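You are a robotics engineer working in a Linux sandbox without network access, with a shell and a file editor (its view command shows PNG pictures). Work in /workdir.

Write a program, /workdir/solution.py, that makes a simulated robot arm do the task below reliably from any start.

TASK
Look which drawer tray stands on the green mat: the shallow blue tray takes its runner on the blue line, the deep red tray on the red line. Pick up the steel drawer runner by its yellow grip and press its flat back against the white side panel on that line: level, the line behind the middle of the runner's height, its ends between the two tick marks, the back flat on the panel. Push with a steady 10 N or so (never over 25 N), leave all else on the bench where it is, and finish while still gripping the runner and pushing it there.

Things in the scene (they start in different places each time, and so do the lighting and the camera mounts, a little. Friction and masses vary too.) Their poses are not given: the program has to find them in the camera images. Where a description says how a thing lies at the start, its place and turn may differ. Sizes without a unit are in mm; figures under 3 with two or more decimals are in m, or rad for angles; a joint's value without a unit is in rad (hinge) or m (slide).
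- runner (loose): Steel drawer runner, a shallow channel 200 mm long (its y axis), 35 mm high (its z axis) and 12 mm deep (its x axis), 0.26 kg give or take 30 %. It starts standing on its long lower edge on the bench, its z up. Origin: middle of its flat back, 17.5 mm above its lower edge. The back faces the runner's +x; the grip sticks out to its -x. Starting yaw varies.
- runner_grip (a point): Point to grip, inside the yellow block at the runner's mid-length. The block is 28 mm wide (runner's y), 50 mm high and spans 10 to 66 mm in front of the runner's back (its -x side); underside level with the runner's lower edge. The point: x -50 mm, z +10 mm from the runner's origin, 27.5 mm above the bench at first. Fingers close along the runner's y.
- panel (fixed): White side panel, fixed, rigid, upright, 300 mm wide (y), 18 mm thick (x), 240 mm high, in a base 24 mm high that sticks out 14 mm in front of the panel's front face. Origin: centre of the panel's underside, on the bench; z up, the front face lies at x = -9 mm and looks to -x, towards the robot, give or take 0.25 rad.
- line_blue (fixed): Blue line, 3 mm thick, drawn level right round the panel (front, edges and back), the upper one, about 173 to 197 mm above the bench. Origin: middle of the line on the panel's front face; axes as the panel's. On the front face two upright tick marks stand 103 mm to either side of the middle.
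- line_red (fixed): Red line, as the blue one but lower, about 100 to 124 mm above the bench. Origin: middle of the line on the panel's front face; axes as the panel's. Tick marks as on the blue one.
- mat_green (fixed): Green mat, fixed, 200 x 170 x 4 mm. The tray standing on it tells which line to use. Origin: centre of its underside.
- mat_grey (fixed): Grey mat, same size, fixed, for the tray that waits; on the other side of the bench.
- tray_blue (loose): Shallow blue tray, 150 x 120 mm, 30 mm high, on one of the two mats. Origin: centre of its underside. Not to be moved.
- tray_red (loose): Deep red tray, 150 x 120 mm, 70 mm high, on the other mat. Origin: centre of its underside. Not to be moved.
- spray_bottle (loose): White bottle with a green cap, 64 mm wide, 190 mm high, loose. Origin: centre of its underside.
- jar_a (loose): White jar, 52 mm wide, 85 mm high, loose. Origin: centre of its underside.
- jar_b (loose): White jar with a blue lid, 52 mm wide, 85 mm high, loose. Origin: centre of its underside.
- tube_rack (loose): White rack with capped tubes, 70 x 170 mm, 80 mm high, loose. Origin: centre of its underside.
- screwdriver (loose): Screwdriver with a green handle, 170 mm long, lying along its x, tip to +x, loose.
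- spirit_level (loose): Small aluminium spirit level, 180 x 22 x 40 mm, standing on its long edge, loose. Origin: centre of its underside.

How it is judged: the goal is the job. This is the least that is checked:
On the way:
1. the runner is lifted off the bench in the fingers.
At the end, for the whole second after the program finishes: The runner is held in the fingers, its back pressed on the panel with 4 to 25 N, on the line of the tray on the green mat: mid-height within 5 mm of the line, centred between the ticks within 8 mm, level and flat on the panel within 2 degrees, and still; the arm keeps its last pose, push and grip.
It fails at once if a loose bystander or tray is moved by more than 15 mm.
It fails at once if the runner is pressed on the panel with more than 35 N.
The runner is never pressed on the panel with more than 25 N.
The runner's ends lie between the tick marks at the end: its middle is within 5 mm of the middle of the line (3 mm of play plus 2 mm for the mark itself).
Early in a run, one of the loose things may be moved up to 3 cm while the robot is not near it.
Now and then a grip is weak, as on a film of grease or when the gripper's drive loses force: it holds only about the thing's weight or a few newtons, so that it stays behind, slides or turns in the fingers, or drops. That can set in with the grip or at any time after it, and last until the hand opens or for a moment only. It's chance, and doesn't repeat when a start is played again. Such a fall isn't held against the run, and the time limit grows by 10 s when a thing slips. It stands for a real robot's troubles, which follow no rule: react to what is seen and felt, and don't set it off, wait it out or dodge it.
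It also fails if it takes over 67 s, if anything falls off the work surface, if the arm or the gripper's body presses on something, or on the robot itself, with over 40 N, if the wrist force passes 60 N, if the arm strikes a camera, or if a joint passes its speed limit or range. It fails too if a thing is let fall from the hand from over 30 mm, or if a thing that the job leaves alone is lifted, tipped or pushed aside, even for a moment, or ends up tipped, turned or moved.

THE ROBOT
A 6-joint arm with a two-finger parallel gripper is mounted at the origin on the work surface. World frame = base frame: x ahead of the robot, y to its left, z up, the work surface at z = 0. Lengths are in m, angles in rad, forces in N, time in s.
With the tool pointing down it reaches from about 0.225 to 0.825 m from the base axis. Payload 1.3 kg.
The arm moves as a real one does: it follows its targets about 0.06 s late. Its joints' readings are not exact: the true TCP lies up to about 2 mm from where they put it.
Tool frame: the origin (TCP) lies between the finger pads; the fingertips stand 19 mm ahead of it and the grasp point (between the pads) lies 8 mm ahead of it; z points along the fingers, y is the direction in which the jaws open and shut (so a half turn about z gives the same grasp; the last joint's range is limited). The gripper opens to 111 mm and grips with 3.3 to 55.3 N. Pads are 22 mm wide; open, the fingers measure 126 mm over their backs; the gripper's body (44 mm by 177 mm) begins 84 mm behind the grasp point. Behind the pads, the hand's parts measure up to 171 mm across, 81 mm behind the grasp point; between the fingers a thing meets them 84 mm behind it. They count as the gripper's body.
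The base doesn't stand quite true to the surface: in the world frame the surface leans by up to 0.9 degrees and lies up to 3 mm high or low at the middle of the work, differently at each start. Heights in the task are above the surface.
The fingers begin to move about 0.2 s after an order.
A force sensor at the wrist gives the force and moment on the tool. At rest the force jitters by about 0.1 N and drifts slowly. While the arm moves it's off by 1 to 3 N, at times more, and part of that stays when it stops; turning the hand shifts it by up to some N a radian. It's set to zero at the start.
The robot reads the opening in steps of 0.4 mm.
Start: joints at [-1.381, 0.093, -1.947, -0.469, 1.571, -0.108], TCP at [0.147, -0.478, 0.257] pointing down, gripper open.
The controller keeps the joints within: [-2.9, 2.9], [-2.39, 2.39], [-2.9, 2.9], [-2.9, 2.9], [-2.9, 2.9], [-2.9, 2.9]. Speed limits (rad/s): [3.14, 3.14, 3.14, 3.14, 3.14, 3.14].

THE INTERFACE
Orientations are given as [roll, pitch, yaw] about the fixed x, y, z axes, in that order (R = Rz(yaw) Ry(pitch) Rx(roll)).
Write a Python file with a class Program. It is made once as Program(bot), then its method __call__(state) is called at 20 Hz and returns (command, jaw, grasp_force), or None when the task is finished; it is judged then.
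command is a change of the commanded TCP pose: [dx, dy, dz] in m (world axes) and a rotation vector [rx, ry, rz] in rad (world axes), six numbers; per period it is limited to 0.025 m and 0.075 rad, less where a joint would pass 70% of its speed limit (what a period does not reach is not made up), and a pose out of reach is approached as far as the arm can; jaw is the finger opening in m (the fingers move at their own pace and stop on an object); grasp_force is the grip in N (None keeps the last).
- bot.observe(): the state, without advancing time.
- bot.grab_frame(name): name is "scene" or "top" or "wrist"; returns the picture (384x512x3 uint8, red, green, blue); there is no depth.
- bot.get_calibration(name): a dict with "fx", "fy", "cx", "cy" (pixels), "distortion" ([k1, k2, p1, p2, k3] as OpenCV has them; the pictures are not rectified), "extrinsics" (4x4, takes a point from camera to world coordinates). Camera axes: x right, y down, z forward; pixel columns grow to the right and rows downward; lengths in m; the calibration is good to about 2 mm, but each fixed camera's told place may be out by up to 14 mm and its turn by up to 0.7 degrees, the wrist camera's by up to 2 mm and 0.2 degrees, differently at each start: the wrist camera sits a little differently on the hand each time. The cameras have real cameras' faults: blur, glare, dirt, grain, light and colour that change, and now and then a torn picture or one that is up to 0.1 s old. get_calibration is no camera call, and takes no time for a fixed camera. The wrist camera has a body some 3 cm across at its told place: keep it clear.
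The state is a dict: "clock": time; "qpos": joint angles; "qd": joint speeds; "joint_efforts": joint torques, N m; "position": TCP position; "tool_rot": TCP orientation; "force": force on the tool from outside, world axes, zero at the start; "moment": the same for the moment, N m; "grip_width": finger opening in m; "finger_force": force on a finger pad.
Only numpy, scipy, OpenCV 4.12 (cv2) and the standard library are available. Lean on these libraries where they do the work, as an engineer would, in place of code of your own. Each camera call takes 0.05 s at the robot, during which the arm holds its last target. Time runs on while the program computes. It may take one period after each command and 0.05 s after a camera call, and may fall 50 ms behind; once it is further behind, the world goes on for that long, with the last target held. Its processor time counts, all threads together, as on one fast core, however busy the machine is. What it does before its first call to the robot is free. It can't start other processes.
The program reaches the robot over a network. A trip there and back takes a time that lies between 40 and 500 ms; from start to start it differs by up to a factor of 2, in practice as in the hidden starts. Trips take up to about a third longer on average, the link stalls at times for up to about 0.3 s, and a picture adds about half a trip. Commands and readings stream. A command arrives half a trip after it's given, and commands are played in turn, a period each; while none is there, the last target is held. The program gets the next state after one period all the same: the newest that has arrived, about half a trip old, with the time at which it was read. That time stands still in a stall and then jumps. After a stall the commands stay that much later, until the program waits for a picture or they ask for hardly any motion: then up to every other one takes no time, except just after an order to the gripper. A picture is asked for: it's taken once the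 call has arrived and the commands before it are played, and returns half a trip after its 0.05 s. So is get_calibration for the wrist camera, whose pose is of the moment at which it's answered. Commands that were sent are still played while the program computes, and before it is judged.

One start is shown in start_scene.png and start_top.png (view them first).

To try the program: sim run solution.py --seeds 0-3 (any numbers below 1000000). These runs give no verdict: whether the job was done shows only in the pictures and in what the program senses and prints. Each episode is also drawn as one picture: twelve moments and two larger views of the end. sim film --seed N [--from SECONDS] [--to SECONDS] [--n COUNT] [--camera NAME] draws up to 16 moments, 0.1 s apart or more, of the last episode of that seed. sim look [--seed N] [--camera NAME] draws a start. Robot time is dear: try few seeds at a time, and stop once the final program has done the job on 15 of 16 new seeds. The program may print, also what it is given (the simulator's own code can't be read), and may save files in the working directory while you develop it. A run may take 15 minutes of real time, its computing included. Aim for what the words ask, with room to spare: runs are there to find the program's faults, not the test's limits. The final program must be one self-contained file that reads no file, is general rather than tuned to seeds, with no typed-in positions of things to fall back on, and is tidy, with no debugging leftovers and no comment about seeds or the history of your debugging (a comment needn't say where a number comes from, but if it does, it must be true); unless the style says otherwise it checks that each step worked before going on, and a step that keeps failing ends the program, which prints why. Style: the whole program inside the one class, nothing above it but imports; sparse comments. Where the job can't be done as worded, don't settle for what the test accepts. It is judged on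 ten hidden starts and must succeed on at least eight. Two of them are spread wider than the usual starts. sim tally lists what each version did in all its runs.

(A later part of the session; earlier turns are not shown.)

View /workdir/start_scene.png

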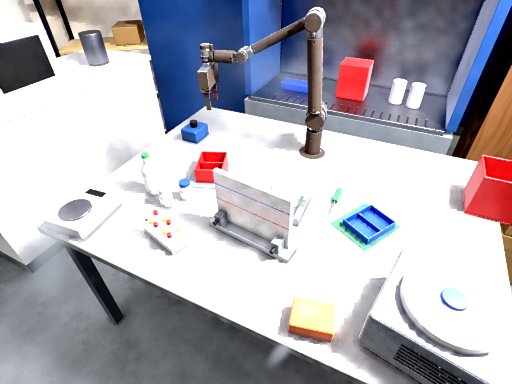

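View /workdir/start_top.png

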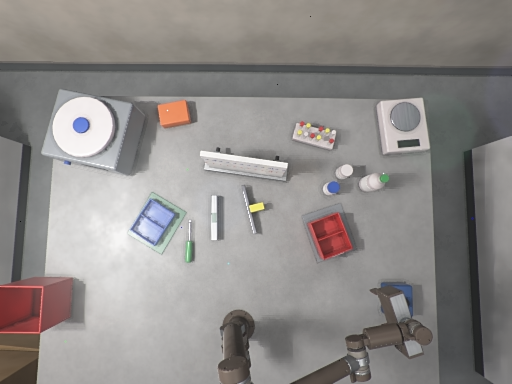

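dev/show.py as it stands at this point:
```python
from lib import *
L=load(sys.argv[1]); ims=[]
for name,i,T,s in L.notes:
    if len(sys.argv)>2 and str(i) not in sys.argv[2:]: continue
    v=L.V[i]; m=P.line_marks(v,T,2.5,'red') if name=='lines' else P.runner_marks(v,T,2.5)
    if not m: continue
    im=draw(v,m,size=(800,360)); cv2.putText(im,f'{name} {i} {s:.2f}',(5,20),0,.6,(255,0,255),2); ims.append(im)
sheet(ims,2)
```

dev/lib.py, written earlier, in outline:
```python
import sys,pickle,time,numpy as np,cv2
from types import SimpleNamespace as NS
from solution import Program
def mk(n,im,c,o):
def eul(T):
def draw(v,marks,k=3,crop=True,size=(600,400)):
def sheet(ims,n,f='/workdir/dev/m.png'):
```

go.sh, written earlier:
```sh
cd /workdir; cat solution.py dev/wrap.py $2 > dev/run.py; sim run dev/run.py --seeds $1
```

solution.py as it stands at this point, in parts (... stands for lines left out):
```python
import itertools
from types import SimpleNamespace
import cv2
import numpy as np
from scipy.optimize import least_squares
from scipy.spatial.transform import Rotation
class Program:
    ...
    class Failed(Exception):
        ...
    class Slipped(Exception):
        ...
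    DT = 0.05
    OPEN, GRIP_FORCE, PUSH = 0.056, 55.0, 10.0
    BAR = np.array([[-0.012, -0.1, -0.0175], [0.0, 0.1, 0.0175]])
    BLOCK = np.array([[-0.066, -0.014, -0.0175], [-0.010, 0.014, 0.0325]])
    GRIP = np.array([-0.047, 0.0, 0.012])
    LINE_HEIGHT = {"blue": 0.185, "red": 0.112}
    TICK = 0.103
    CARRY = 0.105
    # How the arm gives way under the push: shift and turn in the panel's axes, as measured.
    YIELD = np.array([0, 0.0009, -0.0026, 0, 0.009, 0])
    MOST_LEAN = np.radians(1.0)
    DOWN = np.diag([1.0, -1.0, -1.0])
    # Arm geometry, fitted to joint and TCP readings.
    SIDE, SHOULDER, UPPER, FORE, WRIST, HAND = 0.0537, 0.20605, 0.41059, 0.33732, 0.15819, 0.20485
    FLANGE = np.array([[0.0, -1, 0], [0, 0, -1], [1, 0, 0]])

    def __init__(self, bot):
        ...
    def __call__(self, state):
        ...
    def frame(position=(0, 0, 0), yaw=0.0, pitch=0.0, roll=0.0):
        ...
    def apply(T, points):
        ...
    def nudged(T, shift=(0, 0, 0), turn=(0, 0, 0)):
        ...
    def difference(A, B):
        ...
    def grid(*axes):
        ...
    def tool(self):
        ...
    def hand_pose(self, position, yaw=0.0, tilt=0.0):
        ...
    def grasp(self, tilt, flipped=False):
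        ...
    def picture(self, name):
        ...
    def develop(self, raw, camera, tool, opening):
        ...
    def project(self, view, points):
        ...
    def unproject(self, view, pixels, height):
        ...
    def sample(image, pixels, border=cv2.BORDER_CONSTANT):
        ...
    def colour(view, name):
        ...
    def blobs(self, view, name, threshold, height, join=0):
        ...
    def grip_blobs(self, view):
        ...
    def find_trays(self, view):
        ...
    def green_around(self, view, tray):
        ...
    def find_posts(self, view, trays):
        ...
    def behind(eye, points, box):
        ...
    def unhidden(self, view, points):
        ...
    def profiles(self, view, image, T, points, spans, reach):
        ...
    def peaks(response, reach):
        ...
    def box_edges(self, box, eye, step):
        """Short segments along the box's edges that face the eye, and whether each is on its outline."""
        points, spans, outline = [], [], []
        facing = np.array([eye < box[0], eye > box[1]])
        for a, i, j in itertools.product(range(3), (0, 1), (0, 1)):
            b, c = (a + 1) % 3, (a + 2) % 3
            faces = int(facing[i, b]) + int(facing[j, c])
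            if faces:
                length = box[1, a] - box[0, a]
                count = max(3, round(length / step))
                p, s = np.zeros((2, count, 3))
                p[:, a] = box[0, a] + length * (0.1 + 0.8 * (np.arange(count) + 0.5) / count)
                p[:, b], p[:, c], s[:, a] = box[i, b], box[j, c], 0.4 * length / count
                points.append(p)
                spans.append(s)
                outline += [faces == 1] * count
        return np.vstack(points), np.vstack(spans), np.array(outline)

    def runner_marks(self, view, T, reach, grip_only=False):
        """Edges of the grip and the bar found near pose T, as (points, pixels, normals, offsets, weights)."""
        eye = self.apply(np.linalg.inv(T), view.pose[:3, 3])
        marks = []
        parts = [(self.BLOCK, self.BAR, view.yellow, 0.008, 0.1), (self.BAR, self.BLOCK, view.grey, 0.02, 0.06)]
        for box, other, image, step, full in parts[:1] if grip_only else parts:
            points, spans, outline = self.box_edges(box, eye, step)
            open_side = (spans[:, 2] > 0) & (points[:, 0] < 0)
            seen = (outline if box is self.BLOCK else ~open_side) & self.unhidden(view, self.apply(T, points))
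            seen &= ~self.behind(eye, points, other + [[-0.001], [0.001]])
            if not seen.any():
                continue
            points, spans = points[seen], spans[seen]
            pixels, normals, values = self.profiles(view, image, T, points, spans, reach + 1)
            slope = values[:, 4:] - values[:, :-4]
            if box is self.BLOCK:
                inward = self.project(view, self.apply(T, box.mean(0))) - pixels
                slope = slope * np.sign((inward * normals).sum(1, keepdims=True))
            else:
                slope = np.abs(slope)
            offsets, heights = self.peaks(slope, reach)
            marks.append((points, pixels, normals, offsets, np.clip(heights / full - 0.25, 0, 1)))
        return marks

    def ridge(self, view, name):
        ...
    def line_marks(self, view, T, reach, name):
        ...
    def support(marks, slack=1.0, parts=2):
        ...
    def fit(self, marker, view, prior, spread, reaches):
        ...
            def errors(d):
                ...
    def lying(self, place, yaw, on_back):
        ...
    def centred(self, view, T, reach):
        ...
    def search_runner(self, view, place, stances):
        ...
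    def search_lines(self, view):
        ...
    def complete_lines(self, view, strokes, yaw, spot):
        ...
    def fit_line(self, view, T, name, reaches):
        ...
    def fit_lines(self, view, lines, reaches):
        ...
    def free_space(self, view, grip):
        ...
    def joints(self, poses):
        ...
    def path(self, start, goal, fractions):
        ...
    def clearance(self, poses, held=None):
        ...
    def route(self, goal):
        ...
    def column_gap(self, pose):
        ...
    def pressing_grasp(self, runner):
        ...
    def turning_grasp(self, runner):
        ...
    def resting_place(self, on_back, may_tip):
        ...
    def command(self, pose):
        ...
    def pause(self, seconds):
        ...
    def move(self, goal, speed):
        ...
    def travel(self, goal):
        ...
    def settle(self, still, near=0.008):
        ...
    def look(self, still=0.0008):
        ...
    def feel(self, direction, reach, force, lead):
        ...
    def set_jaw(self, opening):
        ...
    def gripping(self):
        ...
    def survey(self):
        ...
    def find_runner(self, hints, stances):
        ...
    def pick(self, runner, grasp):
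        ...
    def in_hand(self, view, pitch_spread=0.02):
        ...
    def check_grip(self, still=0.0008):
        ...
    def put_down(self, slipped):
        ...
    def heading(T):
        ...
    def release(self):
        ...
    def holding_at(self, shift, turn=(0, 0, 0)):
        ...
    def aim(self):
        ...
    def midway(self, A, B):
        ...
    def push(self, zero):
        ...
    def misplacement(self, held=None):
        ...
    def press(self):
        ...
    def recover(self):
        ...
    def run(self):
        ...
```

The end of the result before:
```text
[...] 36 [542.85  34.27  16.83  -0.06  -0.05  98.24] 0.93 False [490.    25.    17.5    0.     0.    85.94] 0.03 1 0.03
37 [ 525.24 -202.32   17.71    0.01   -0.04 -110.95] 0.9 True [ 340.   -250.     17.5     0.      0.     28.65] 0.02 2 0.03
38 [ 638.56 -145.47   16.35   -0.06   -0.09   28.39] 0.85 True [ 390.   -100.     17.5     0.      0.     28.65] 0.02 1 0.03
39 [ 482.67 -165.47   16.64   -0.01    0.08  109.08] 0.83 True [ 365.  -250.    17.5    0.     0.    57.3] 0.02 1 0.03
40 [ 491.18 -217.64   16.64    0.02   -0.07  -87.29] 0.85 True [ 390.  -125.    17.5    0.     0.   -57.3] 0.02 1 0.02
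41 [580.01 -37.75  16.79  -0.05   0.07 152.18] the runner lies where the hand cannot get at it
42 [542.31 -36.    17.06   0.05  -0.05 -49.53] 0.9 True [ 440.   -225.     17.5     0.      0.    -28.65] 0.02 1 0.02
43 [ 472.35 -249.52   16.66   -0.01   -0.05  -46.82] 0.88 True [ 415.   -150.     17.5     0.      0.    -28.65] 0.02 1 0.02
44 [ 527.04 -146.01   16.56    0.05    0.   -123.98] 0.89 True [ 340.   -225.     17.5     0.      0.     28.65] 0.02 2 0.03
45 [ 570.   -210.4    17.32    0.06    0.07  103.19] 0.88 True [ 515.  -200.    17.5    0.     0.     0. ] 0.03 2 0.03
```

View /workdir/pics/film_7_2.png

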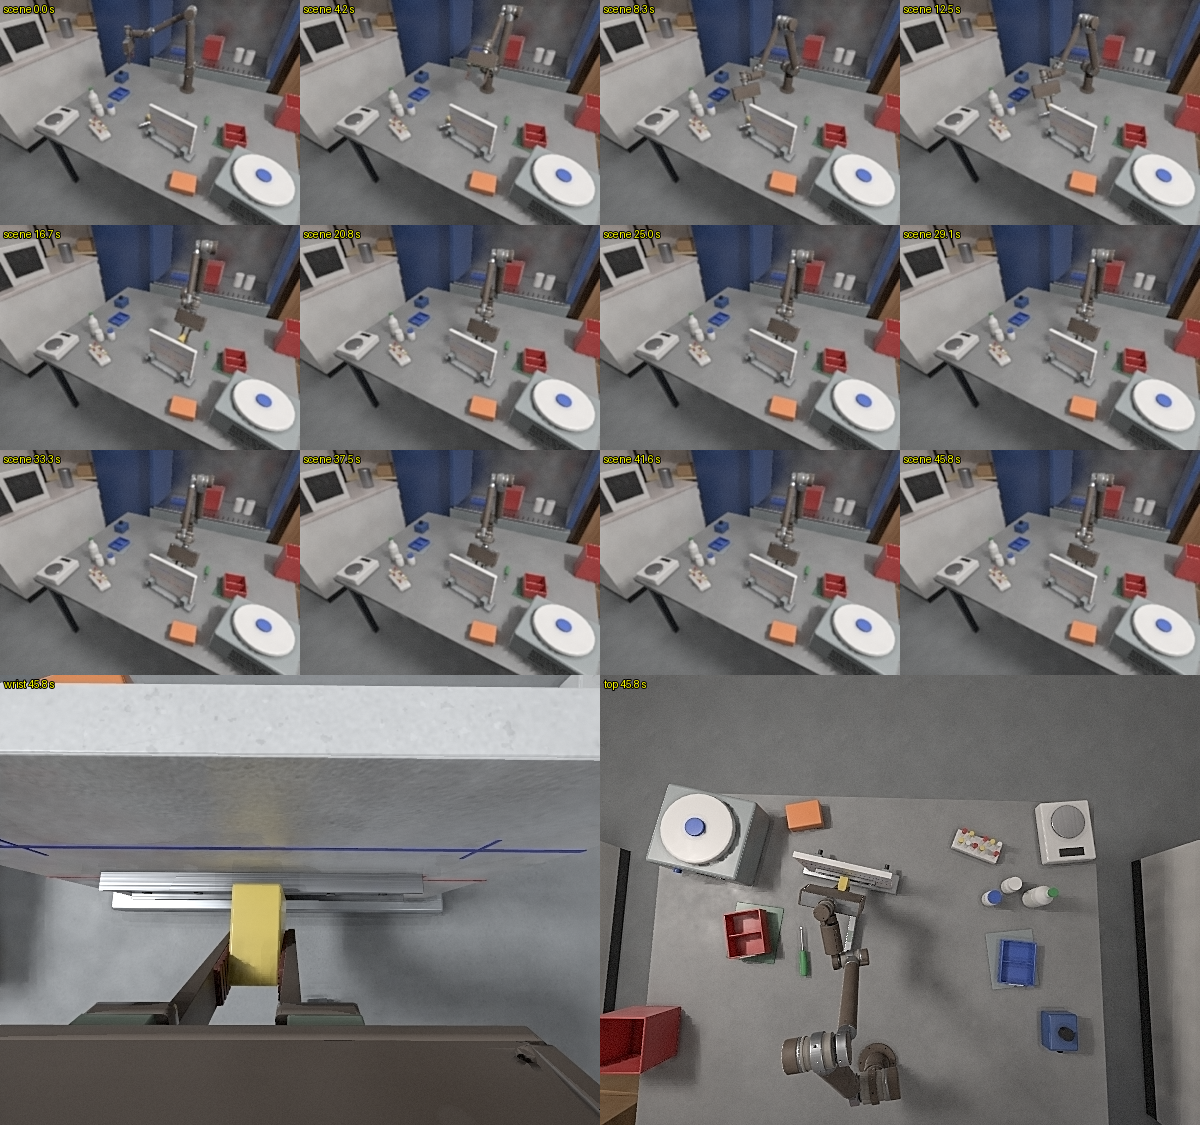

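```bash
cd /workdir; for s in 41 15 35 37; do bash dev/go.sh $s; done; cd dev; python3 show.py 4 3 4 5 7 8 9 10
```

View /workdir/dev/m.png

```text
seed 41: ran (35.01 s, 0.98 s of it while the program computed)
  peaks (forces smoothed over 0.04 s; joint_speed as a share of its limit): {'wrist_N': 9.58, 'joint_speed': 0.48}
  printed:
    3.5 lines 2 [694.55  89.05 118.31  -0.07   0.01   9.19] 1.0
    The red tray stands on the green mat. {'red': 0.023407347034662962, 'blue': 0.0}
    5.9 find 3 [567.45 -33.66  16.09   0.05  -0.07 152.72] 0.92
    7.8 hover 4 [567.26 -32.32  13.27   0.04  -0.07 152.55] 0.74
    10.1 gripped 5 [567.32 -32.13  13.7    0.19  -0.37 152.87] 0.9 [-0.32 -0.98 -0.35 -0.01 -0.36 -0.17]
    14.2 check 6 [564.89 -50.5  126.75  -0.12  -0.29  28.67] 0.96 [ 0.73  0.85 -3.25  0.02  0.08  0.07]
    22.1 hover 7 [564.61 -49.55  15.19  -0.06   0.02  29.27] 0.79
    24.4 gripped 8 [564.53 -49.56  19.38   0.    -1.2   29.16] 0.91 [ 1.7  -0.37 -3.66  0.08  1.23  0.17]
    28.0 check 9 [611.49  72.72 165.25   0.05  -1.21   8.76] 0.92 [ 0.07 -0.03  0.46  0.02 -0.07 -0.  ]
    28.0 lines 9 [695.6   87.61 118.11  -0.28   0.26   8.9 ] 0.99
    29.4 check 10 [623.79  90.23 156.85   0.09  -1.21   9.03] 0.91 [ 0.16  0.01  0.4  -0.   -0.01  0.05]
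    29.4 lines 10 [695.22  87.68 117.36  -0.37   0.25   8.93] 0.99
    33.6 check 11 [696.87  86.53 116.45  -0.14  -2.14   8.49] 0.78 [-0.07 -0.36  2.    0.04  0.85  0.79]
    press [ 0.46 -1.74 -0.01] [-0.13 -0.14  0.21] 9.730294976854726 [ 1.27 -1.32 -1.29] [ 0.18 -2.4  -0.43]
    The runner is pressed on the red line.
    log 6
seed 41 drawn, picture: /workdir/pics/film_8_41.png
1 run
seed 15: ran (36.55 s, 1.17 s of it while the program computed)
  peaks (forces smoothed over 0.04 s; joint_speed as a share of its limit): {'wrist_N': 9.7, 'joint_speed': 0.5}
  printed:
    3.2 lines 2 [678.44 186.36 121.54   0.94  -0.33 -13.57] 0.99
    The blue tray stands on the green mat. {'red': 0.0, 'blue': 0.01942716888152063}
    5.8 find 3 [611.4  -67.65  15.19   0.6    0.72 -87.95] 0.87
    9.3 hover 4 [615.86 -68.28  10.8    0.61   0.73 -88.06] 0.63
    11.6 gripped 5 [616.77 -67.69  12.13   0.56   8.55 -88.98] 0.5 [-0.82 -0.99 -1.21  0.02 -7.91  1.13]
    16.8 check 6 [ 439.54 -122.53  125.61    0.38    7.48   28.18] 0.54 [-0.18  0.22 -0.55  0.08 -0.51 -0.27]
    22.3 hover 7 [ 441.91 -120.91   12.36    0.49   -0.87   27.66] 0.85
    24.6 gripped 8 [ 441.36 -119.42   13.2     1.     -1.15   26.51] 0.91 [ 0.36 -1.06 -0.75 -0.08  0.3   1.24]
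    28.3 check 9 [595.36 206.05 168.95   1.69  -0.44 -14.94] 0.87 [ 0.09 -0.05 -0.1   0.11 -0.11  0.18]
    28.3 lines 9 [679.97 185.02 117.92   0.94   0.33 -13.52] 1.0
    29.6 check 10 [613.   214.06 161.7    1.49  -0.59 -14.87] 0.84 [ 0.26  0.01 -0.45  0.03 -0.01  0.09]
    29.6 lines 10 [679.94 184.98 117.73   0.94   0.35 -13.54] 0.99
    35.2 check 11 [680.96 185.5  189.08   1.23  -0.01 -13.51] 0.94 [-0.06 -0.21  0.3   0.21 -0.48  0.44]
    press [0.3  1.77 0.04] [ 0.05 -0.11  0.39] 9.330901898229566 [ 0.42  1.97 -0.46] [ 0.29 -0.35  0.13]
    The runner is pressed on the blue line.
    log 7
seed 15 drawn, picture: /workdir/pics/film_9_15.png
1 run
seed 35: ran (34.54 s, 1.07 s of it while the program computed)
  peaks (forces smoothed over 0.04 s; joint_speed as a share of its limit): {'wrist_N': 9.84, 'joint_speed': 0.57}
  printed:
    3.4 lines 2 [641.1   96.11 119.07   0.93   0.13  12.52] 0.95
    The blue tray stands on the green mat. {'red': 0.0, 'blue': 0.015203283284790814}
    5.9 find 3 [ 594.98 -178.21   17.21   -0.26   -0.95  132.62] 0.84
    9.8 hover 4 [ 596.88 -184.22   13.82   -0.26   -0.94  132.52] 0.79
    12.0 gripped 5 [ 597.41 -184.37   11.94   -0.49    0.03  131.78] 0.86 [-0.85 -0.05  1.85 -0.04 -1.05  0.52]
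    15.6 check 6 [ 565.09 -101.14  122.51    0.6     0.26   56.96] 0.81 [-0.08  0.6  -0.93  0.03  0.21 -0.18]
    21.7 hover 7 [566.5  -98.28  11.85   0.76  -0.56  57.74] 0.82
    24.1 gripped 8 [566.41 -98.72  13.7    0.85  -1.04  57.4 ] 0.95 [ 0.2  -0.11 -1.63 -0.03  0.48  0.34]
    27.3 check 9 [558.17  77.11 160.08   1.11  -0.71  12.06] 0.94 [-0.01  0.13  0.51  0.02  0.3   0.06]
    27.3 lines 9 [640.72  94.05 117.31   0.92   0.13  12.47] 0.99
    28.6 check 10 [570.1   92.15 151.47   1.1   -0.73  12.01] 0.94 [-0.03  0.2   0.67 -0.    0.39  0.14]
    28.6 lines 10 [640.92  93.87 117.12   0.99   0.1   12.47] 0.99
    33.2 check 11 [642.1   90.7  183.28   1.02  -1.24  12.42] 0.85 [ 0.48  0.37 -1.12  0.11  0.94  0.2 ]
    press [ 0.5  -2.13 -0.37] [-0.07 -0.09 -0.02] 9.569097150327996 [ 0.38 -2.28  1.51] [ 0.07 -1.36 -0.08]
    The runner is pressed on the blue line.
    log 8
seed 35 drawn, picture: /workdir/pics/film_10_35.png
1 run
seed 37: ran (22.69 s, 0.95 s of it while the program computed)
  peaks (forces smoothed over 0.04 s; joint_speed as a share of its limit): {'wrist_N': 9.72, 'joint_speed': 0.47}
  printed:
    3.3 lines 2 [686.    57.04 115.79  -0.08   0.46   5.52] 0.99
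    The red tray stands on the green mat. {'red': 0.013521093082829339, 'blue': 1.710836477286648e-05}
    5.8 find 3 [ 503.49 -179.99   16.3    -0.47   -0.31 -112.98] 0.8
    8.5 hover 4 [ 506.25 -184.49   12.94   -0.45   -0.31 -112.73] 0.86
    10.9 gripped 5 [ 506.94 -185.62   13.5     0.05   -2.18 -113.39] 0.9 [ 0.95 -1.    0.01  0.14  1.86  0.75]
    15.2 check 6 [602.2   50.12 167.77   0.27  -0.23   4.95] 0.89 [-0.39 -0.03 -0.24 -0.03 -1.21 -0.04]
    15.2 lines 6 [685.51  55.59 114.5   -0.16   0.28   5.39] 1.0
    16.5 check 7 [615.93  63.6  159.43   0.34  -0.23   4.86] 0.82 [-0.37 -0.04 -0.26 -0.04 -1.19  0.05]
    16.5 lines 7 [685.51  55.51 114.5   -0.22   0.19   5.37] 0.99
    21.3 check 8 [686.79  54.63 112.25  -0.13  -0.34   5.31] 0.82 [-0.1  -0.86  1.26  0.04 -1.21  0.04]
    press [ 0.17 -1.86 -1.14] [-0.04  0.03 -0.  ] 9.712796172443438 [ 1.2  -1.03 -2.25] [ 0.06 -0.57 -0.07]
    The runner is pressed on the red line.
    log 9
seed 37 drawn, picture: /workdir/pics/film_11_37.png
1 run
```

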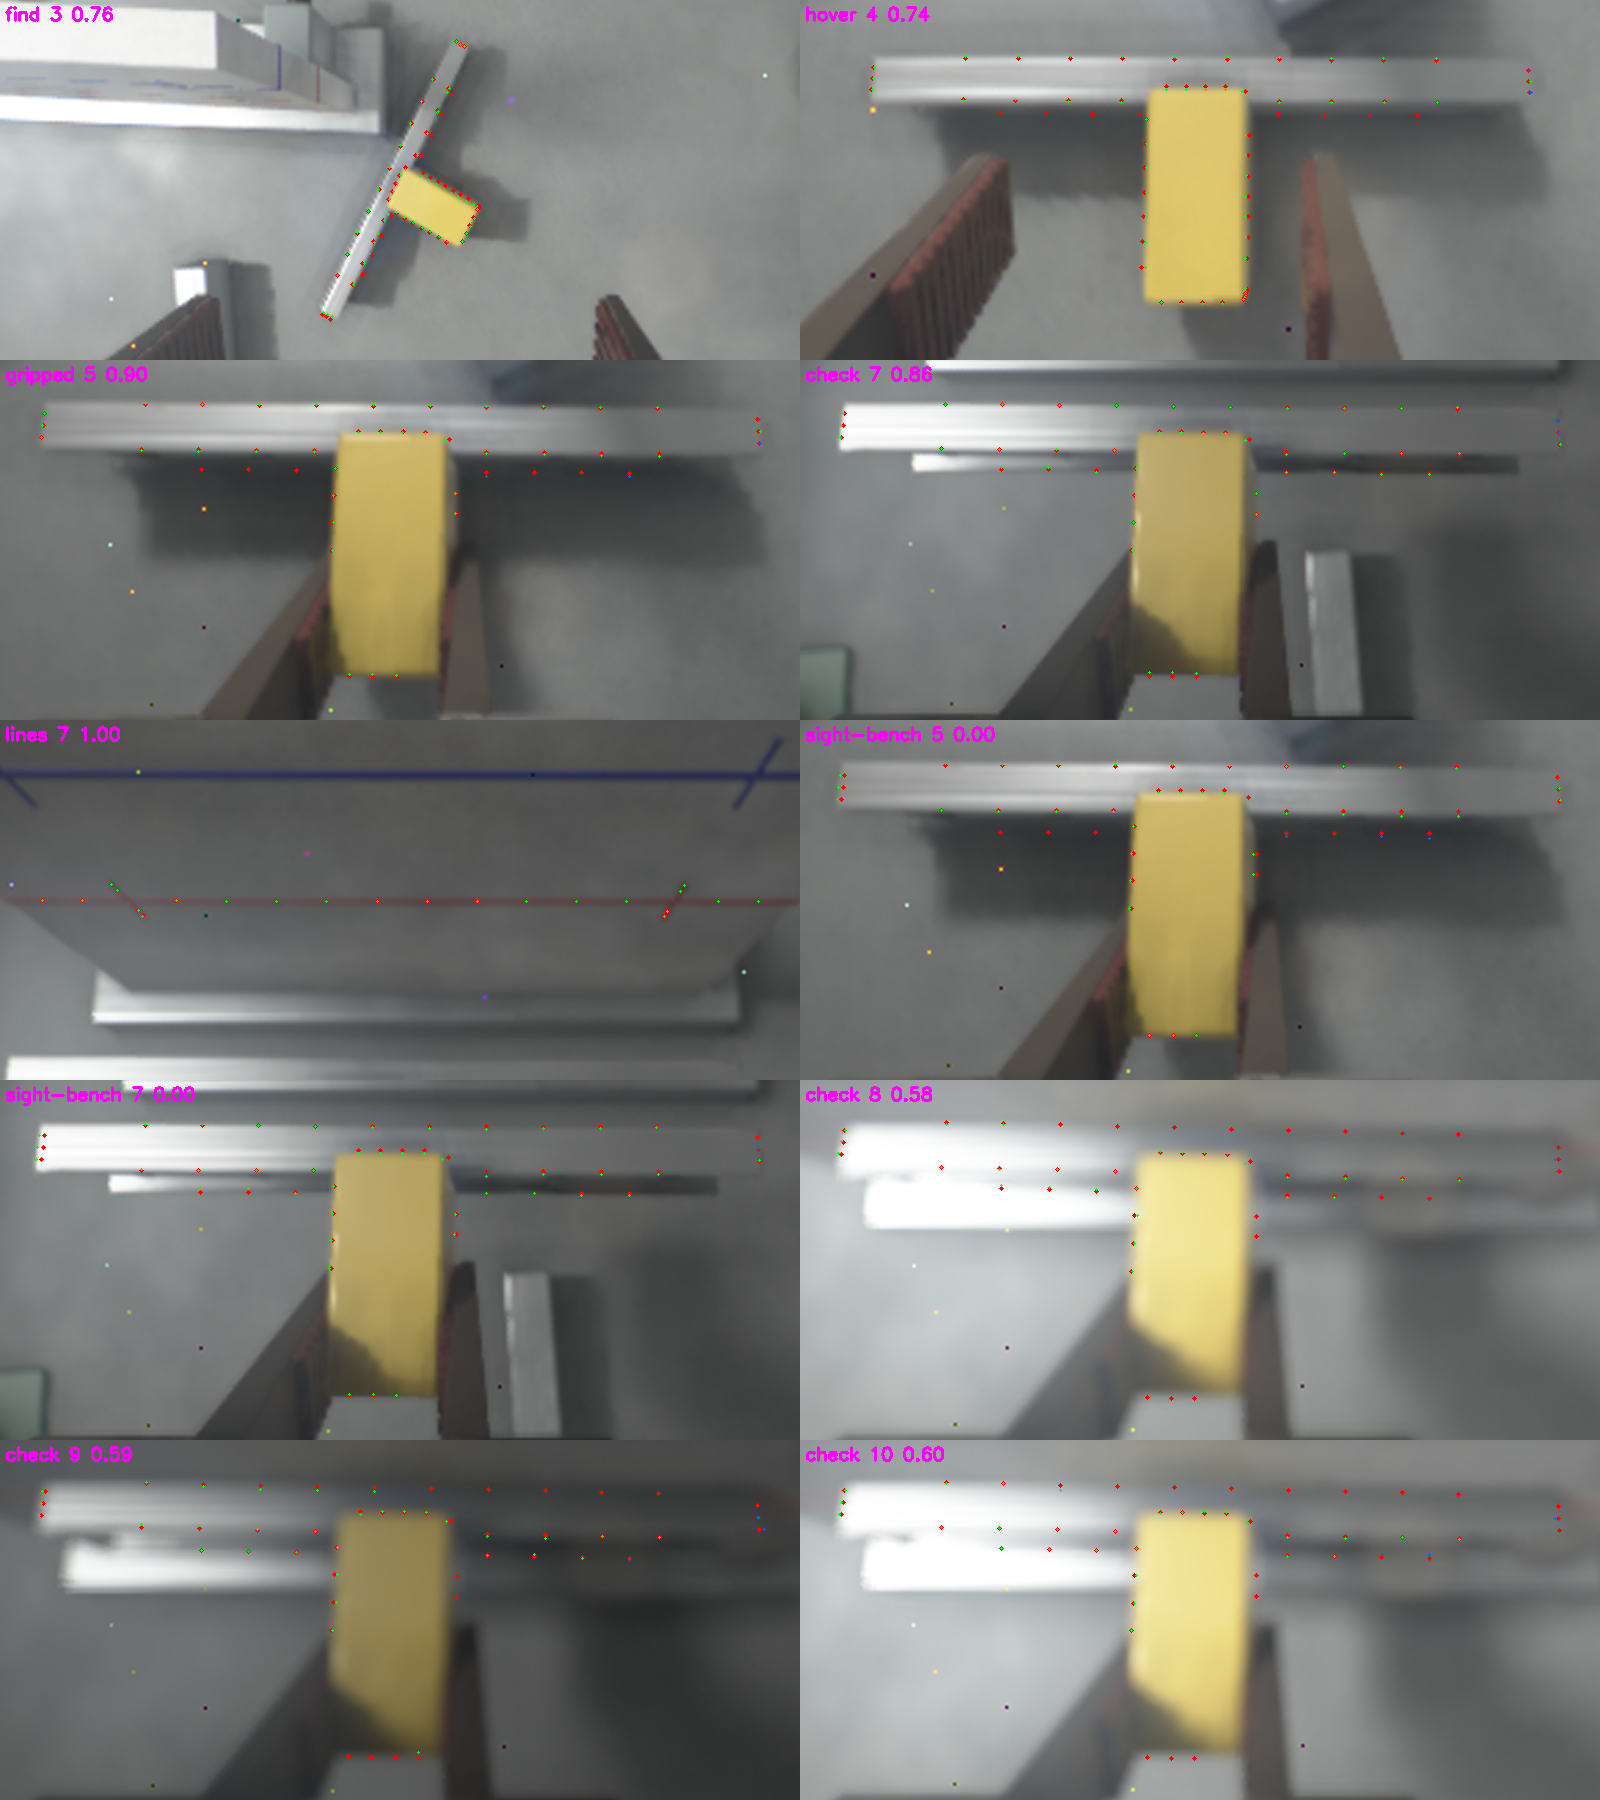

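```bash
cd /workdir/dev; python3 show.py 6 4 5 6 7 8 9 10 11; cp m.png m1.png; python3 show.py 7 3 4 5 6 7 8
```

View /workdir/dev/m1.png

View /workdir/dev/m.png

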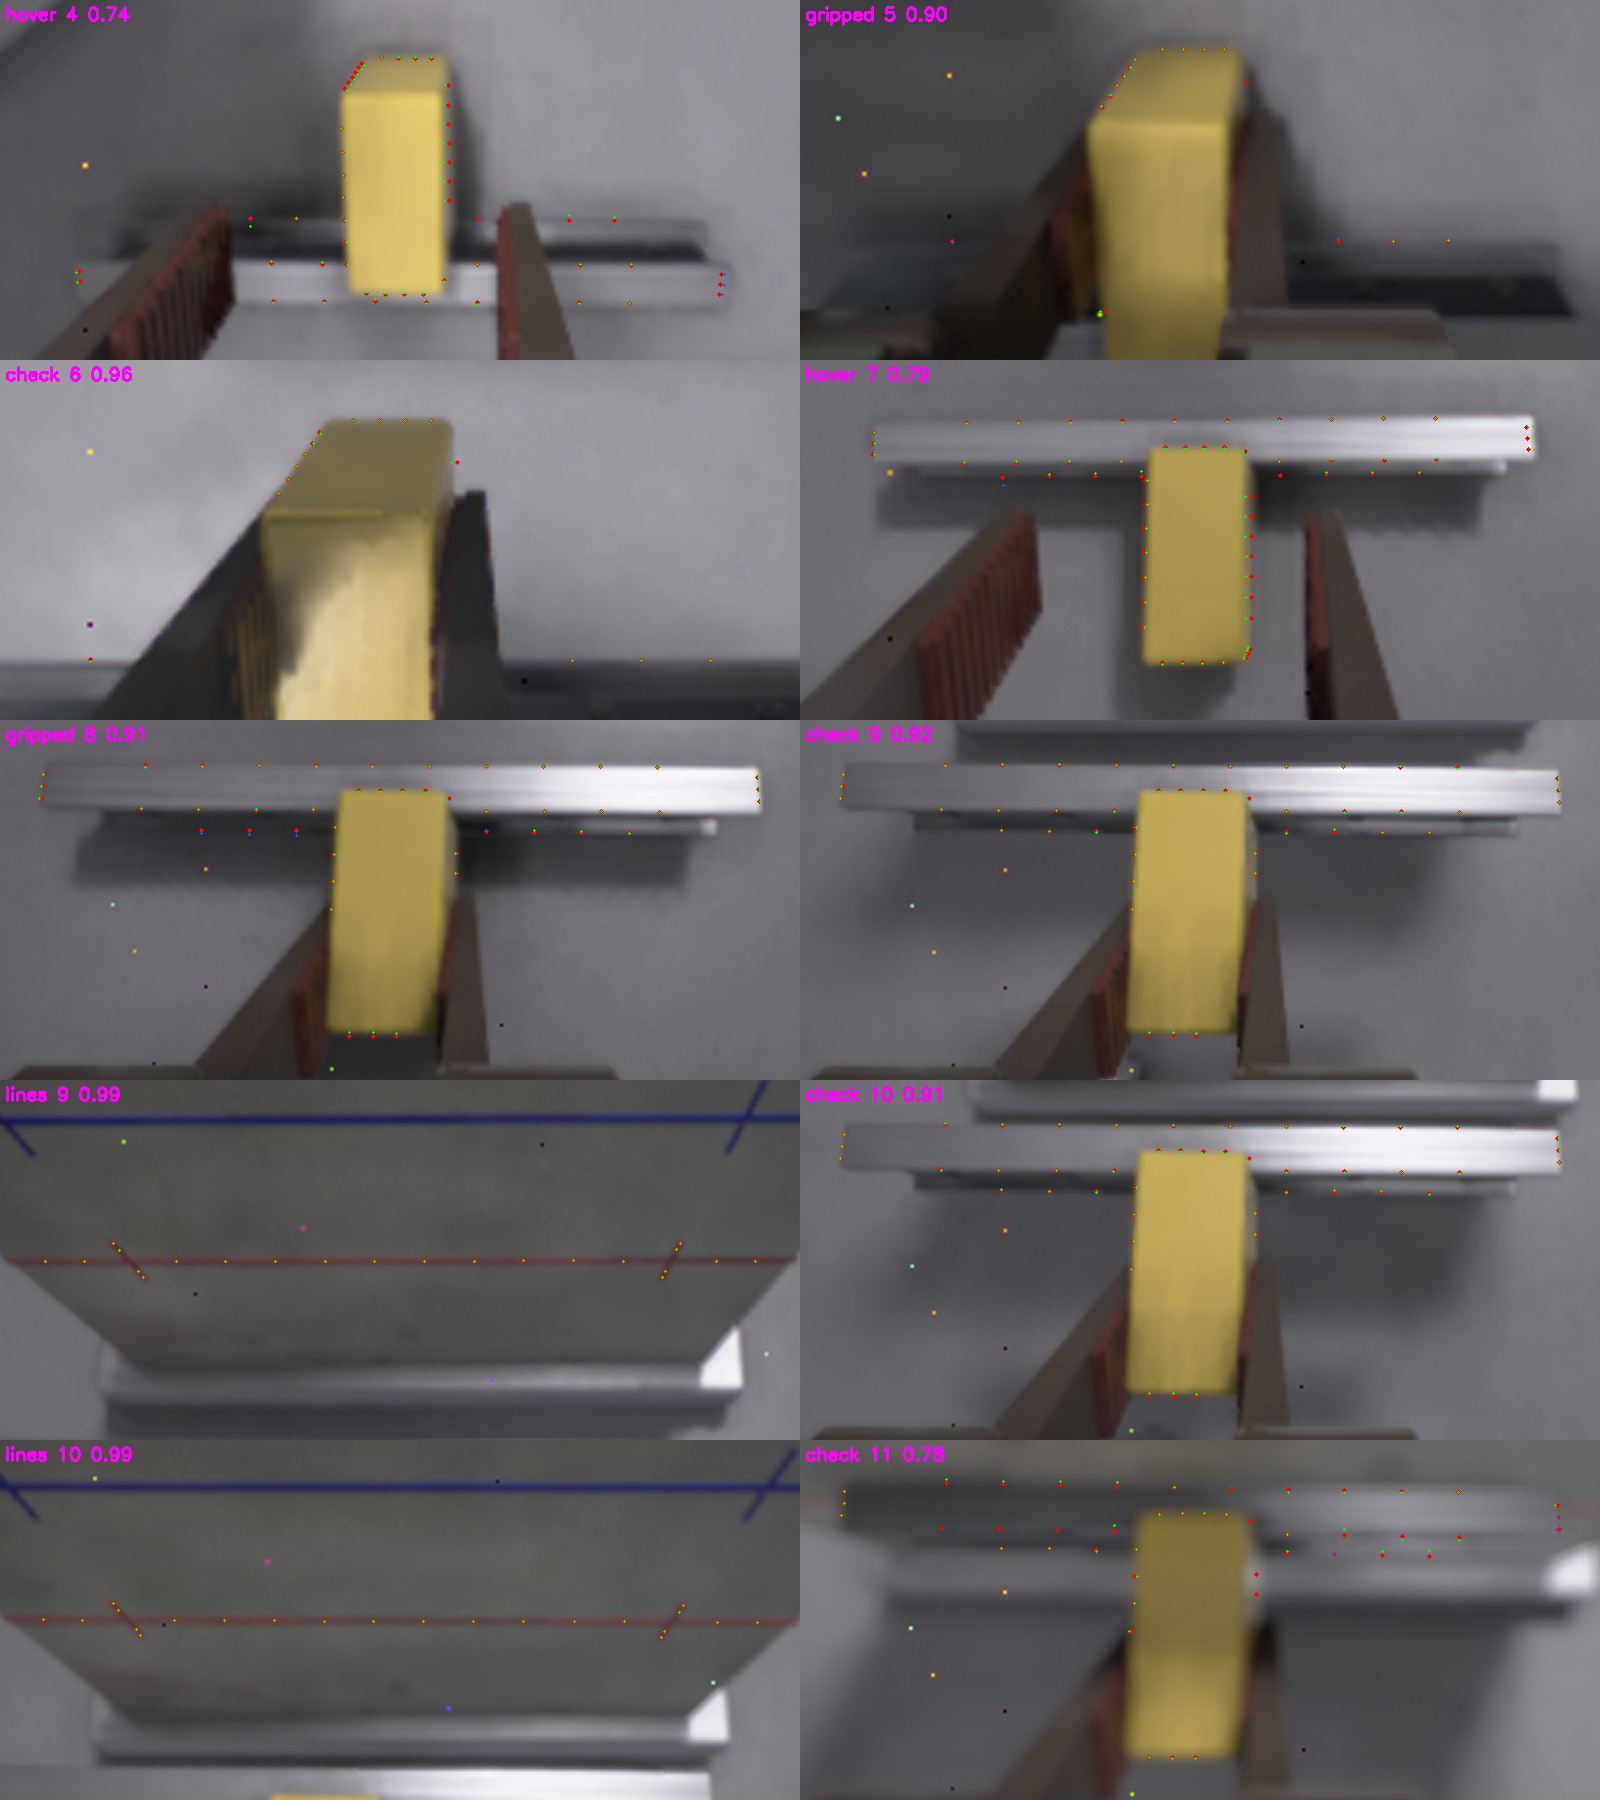

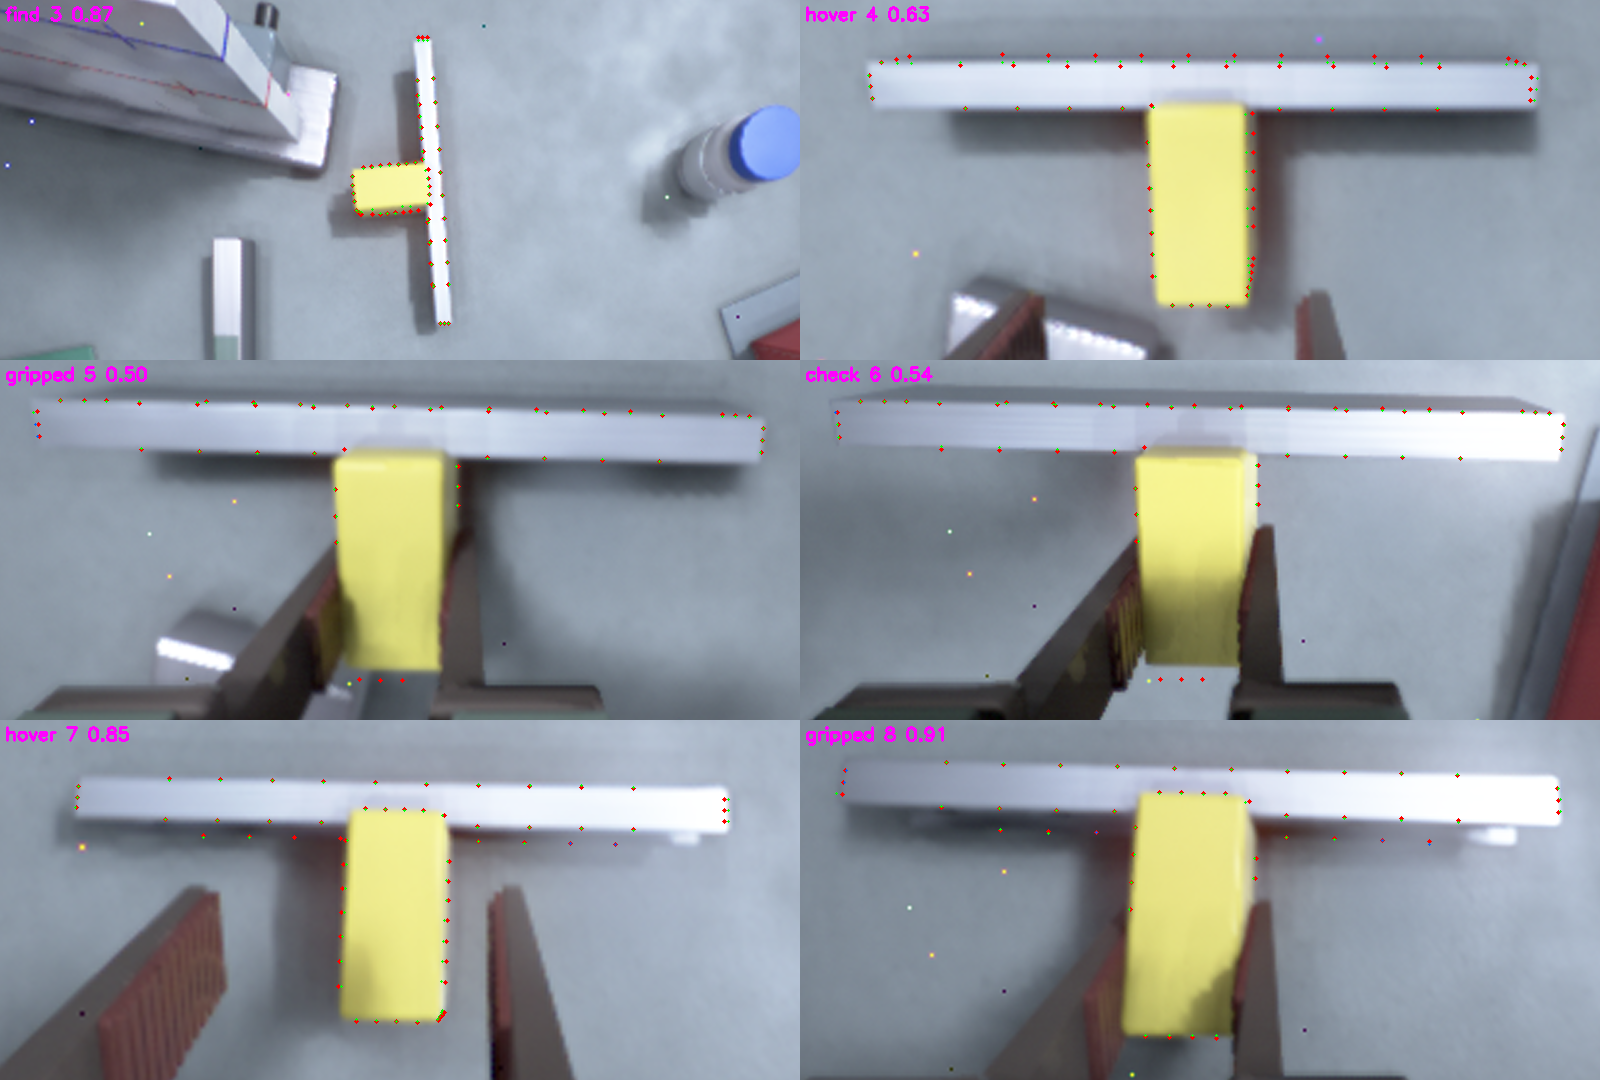

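```bash
cd /workdir; python3 - <<'E'
s=open('solution.py').read()
def rep(a,b):
    global s
    assert a in s,a
    s=s.replace(a,b)
rep('''        facing = np.array([eye < box[0], eye > box[1]])
''','''        # A face seen at a grazing angle mirrors its surroundings, so it counts as unseen.
        facing = np.array([box[0] - eye, eye - box[1]]) > self.GRAZE * np.linalg.norm(eye)
''')
rep("self.box_edges(box, eye, step)","self.box_edges(box + (self.INSET * np.array([[1], [-1]]) if box is self.BLOCK else 0), eye, step)")
rep("    CARRY = 0.105\n","    CARRY = 0.105\n    GRAZE, INSET = 0.12, 0.0\n")
open('solution.py','w').write(s)
E
cd dev; cat > t6.py <<'E'
from lib import *
np.set_printoptions(precision=2,suppress=True,linewidth=200,floatmode='fixed')
Ls=[load(n) for n in sys.argv[1:]]
for P.GRAZE,P.INSET in [(0,0),(.12,0),(.12,.0003),(.12,.0006)]:
    print(P.GRAZE,P.INSET); rows=[]
    for L in Ls:
        k=max(i for i,n in enumerate(L.notes) if n[0]=='hover'); _,i,T,_=L.notes[k]
        v=L.V[i]; P.cameras['wrist']=NS(mount=np.linalg.inv(v.tool)@v.pose)
        T=T.copy(); T[2,3]=.0165
        T,s=P.fit(P.runner_marks,v,T,[0.01, 0.01, 0.003, 0.001, 0.001, 0.05], (5, 3, 2.5))
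        g=L.V[i+1]; P.held=L.held
        hs=[P.in_hand(L.V[i+j],.003)[0] for j in (1,2,3,4)]
        z=[(g.tool@h)[2,3]*1000 for h in hs]
        pit=[np.degrees(P.difference(L.held,P.in_hand(L.V[i+j])[0])[4]) for j in (1,2,3,4)]
        rows.append(np.r_[T[2,3]*1000,z,pit,s]); print(rows[-1])
    print('mean',np.mean(rows,0))
E
python3 t6.py 3 4 5 6 7 8 9
```

```text
0 0
[11.43 12.22 12.36 12.42 12.66  0.97  0.53  0.78 -0.01  0.75]
[12.50 13.07 13.54 13.06 14.26  1.23  0.83  0.90  0.58  0.74]
[15.37 16.41 16.28 16.01 15.65  1.58  1.11  1.27  0.85  0.85]
[15.09 19.22 18.79 18.93 17.83  1.37  1.27  1.39  2.26  0.79]
[12.22 13.24 13.18 13.52 12.90  0.68  0.58  0.69  0.24  0.85]
[11.73 13.69 13.16 12.92 14.66  0.30  0.65  0.74  1.27  0.82]
[12.96 13.17 13.46 13.53 12.31  1.77  0.66  0.69  0.61  0.86]
mean [13.04 14.43 14.40 14.34 14.32  1.13  0.81  0.92  0.83  0.81]
0.12 0
[12.00 12.17 12.32 12.27 12.59  0.97  0.54  0.77 -0.04  0.86]
[13.59 13.07 13.22 12.62 15.23  1.16  0.83  0.90  0.59  0.90]
[16.39 16.04 16.23 15.96 15.97  1.60  1.09  1.27  0.94  0.96]
[16.98 19.23 18.78 18.93 17.37  1.36  1.27  1.38  2.37  0.96]
[13.84 13.10 13.18 13.60 12.82  0.59  0.56  0.65  0.23  0.90]
[12.87 13.69 13.16 12.92 14.70  0.29  0.64  0.74  1.19  0.94]
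[15.13 13.24 13.59 13.47 12.93  1.80  0.67  0.73  0.46  0.81]
mean [14.40 14.36 14.36 14.25 14.52  1.11  0.80  0.92  0.82  0.91]
0.12 0.0003
[12.57 12.46 12.53 12.59 12.84  0.21  0.29  0.46 -0.17  0.86]
[14.51 13.56 13.62 13.08 15.59  0.35  0.37  0.50  0.28  0.91]
[16.72 16.59 16.51 16.38 16.62  1.11  0.53  0.90  0.58  0.96]
[17.85 19.52 19.05 19.18 17.34  0.68  1.03  1.15  1.96  0.96]
[14.37 14.20 13.45 13.89 13.34  0.37  0.36  0.42  0.06  0.88]
[13.51 14.04 13.72 13.73 14.96 -0.02  0.42  0.71  0.80  0.94]
[15.43 13.72 13.84 13.87 13.51  1.24  0.28  0.47  0.29  0.76]
mean [14.99 14.87 14.68 14.68 14.89  0.56  0.47  0.66  0.54  0.90]
0.12 0.0006
[13.32 12.87 12.77 12.86 13.12 -0.19  0.11  0.27 -0.18  0.82]
[15.43 14.06 13.96 13.64 16.00 -0.51  0.19  0.28 -0.09  0.88]
[17.26 16.91 16.71 16.69 17.13  0.69  0.48  0.67  0.37  0.93]
[18.10 19.76 19.34 19.42 17.49  0.36  0.79  1.01  1.73  0.91]
[14.56 14.66 13.70 14.05 13.81  0.15  0.20  0.24 -0.09  0.84]
[14.02 14.32 14.32 14.50 15.31 -0.11  0.27  0.64  0.58  0.92]
[15.79 14.19 14.10 14.07 14.24  0.94  0.09  0.39  0.11  0.71]
mean [15.50 15.25 14.99 15.03 15.30  0.19  0.30  0.50  0.35  0.86]
```

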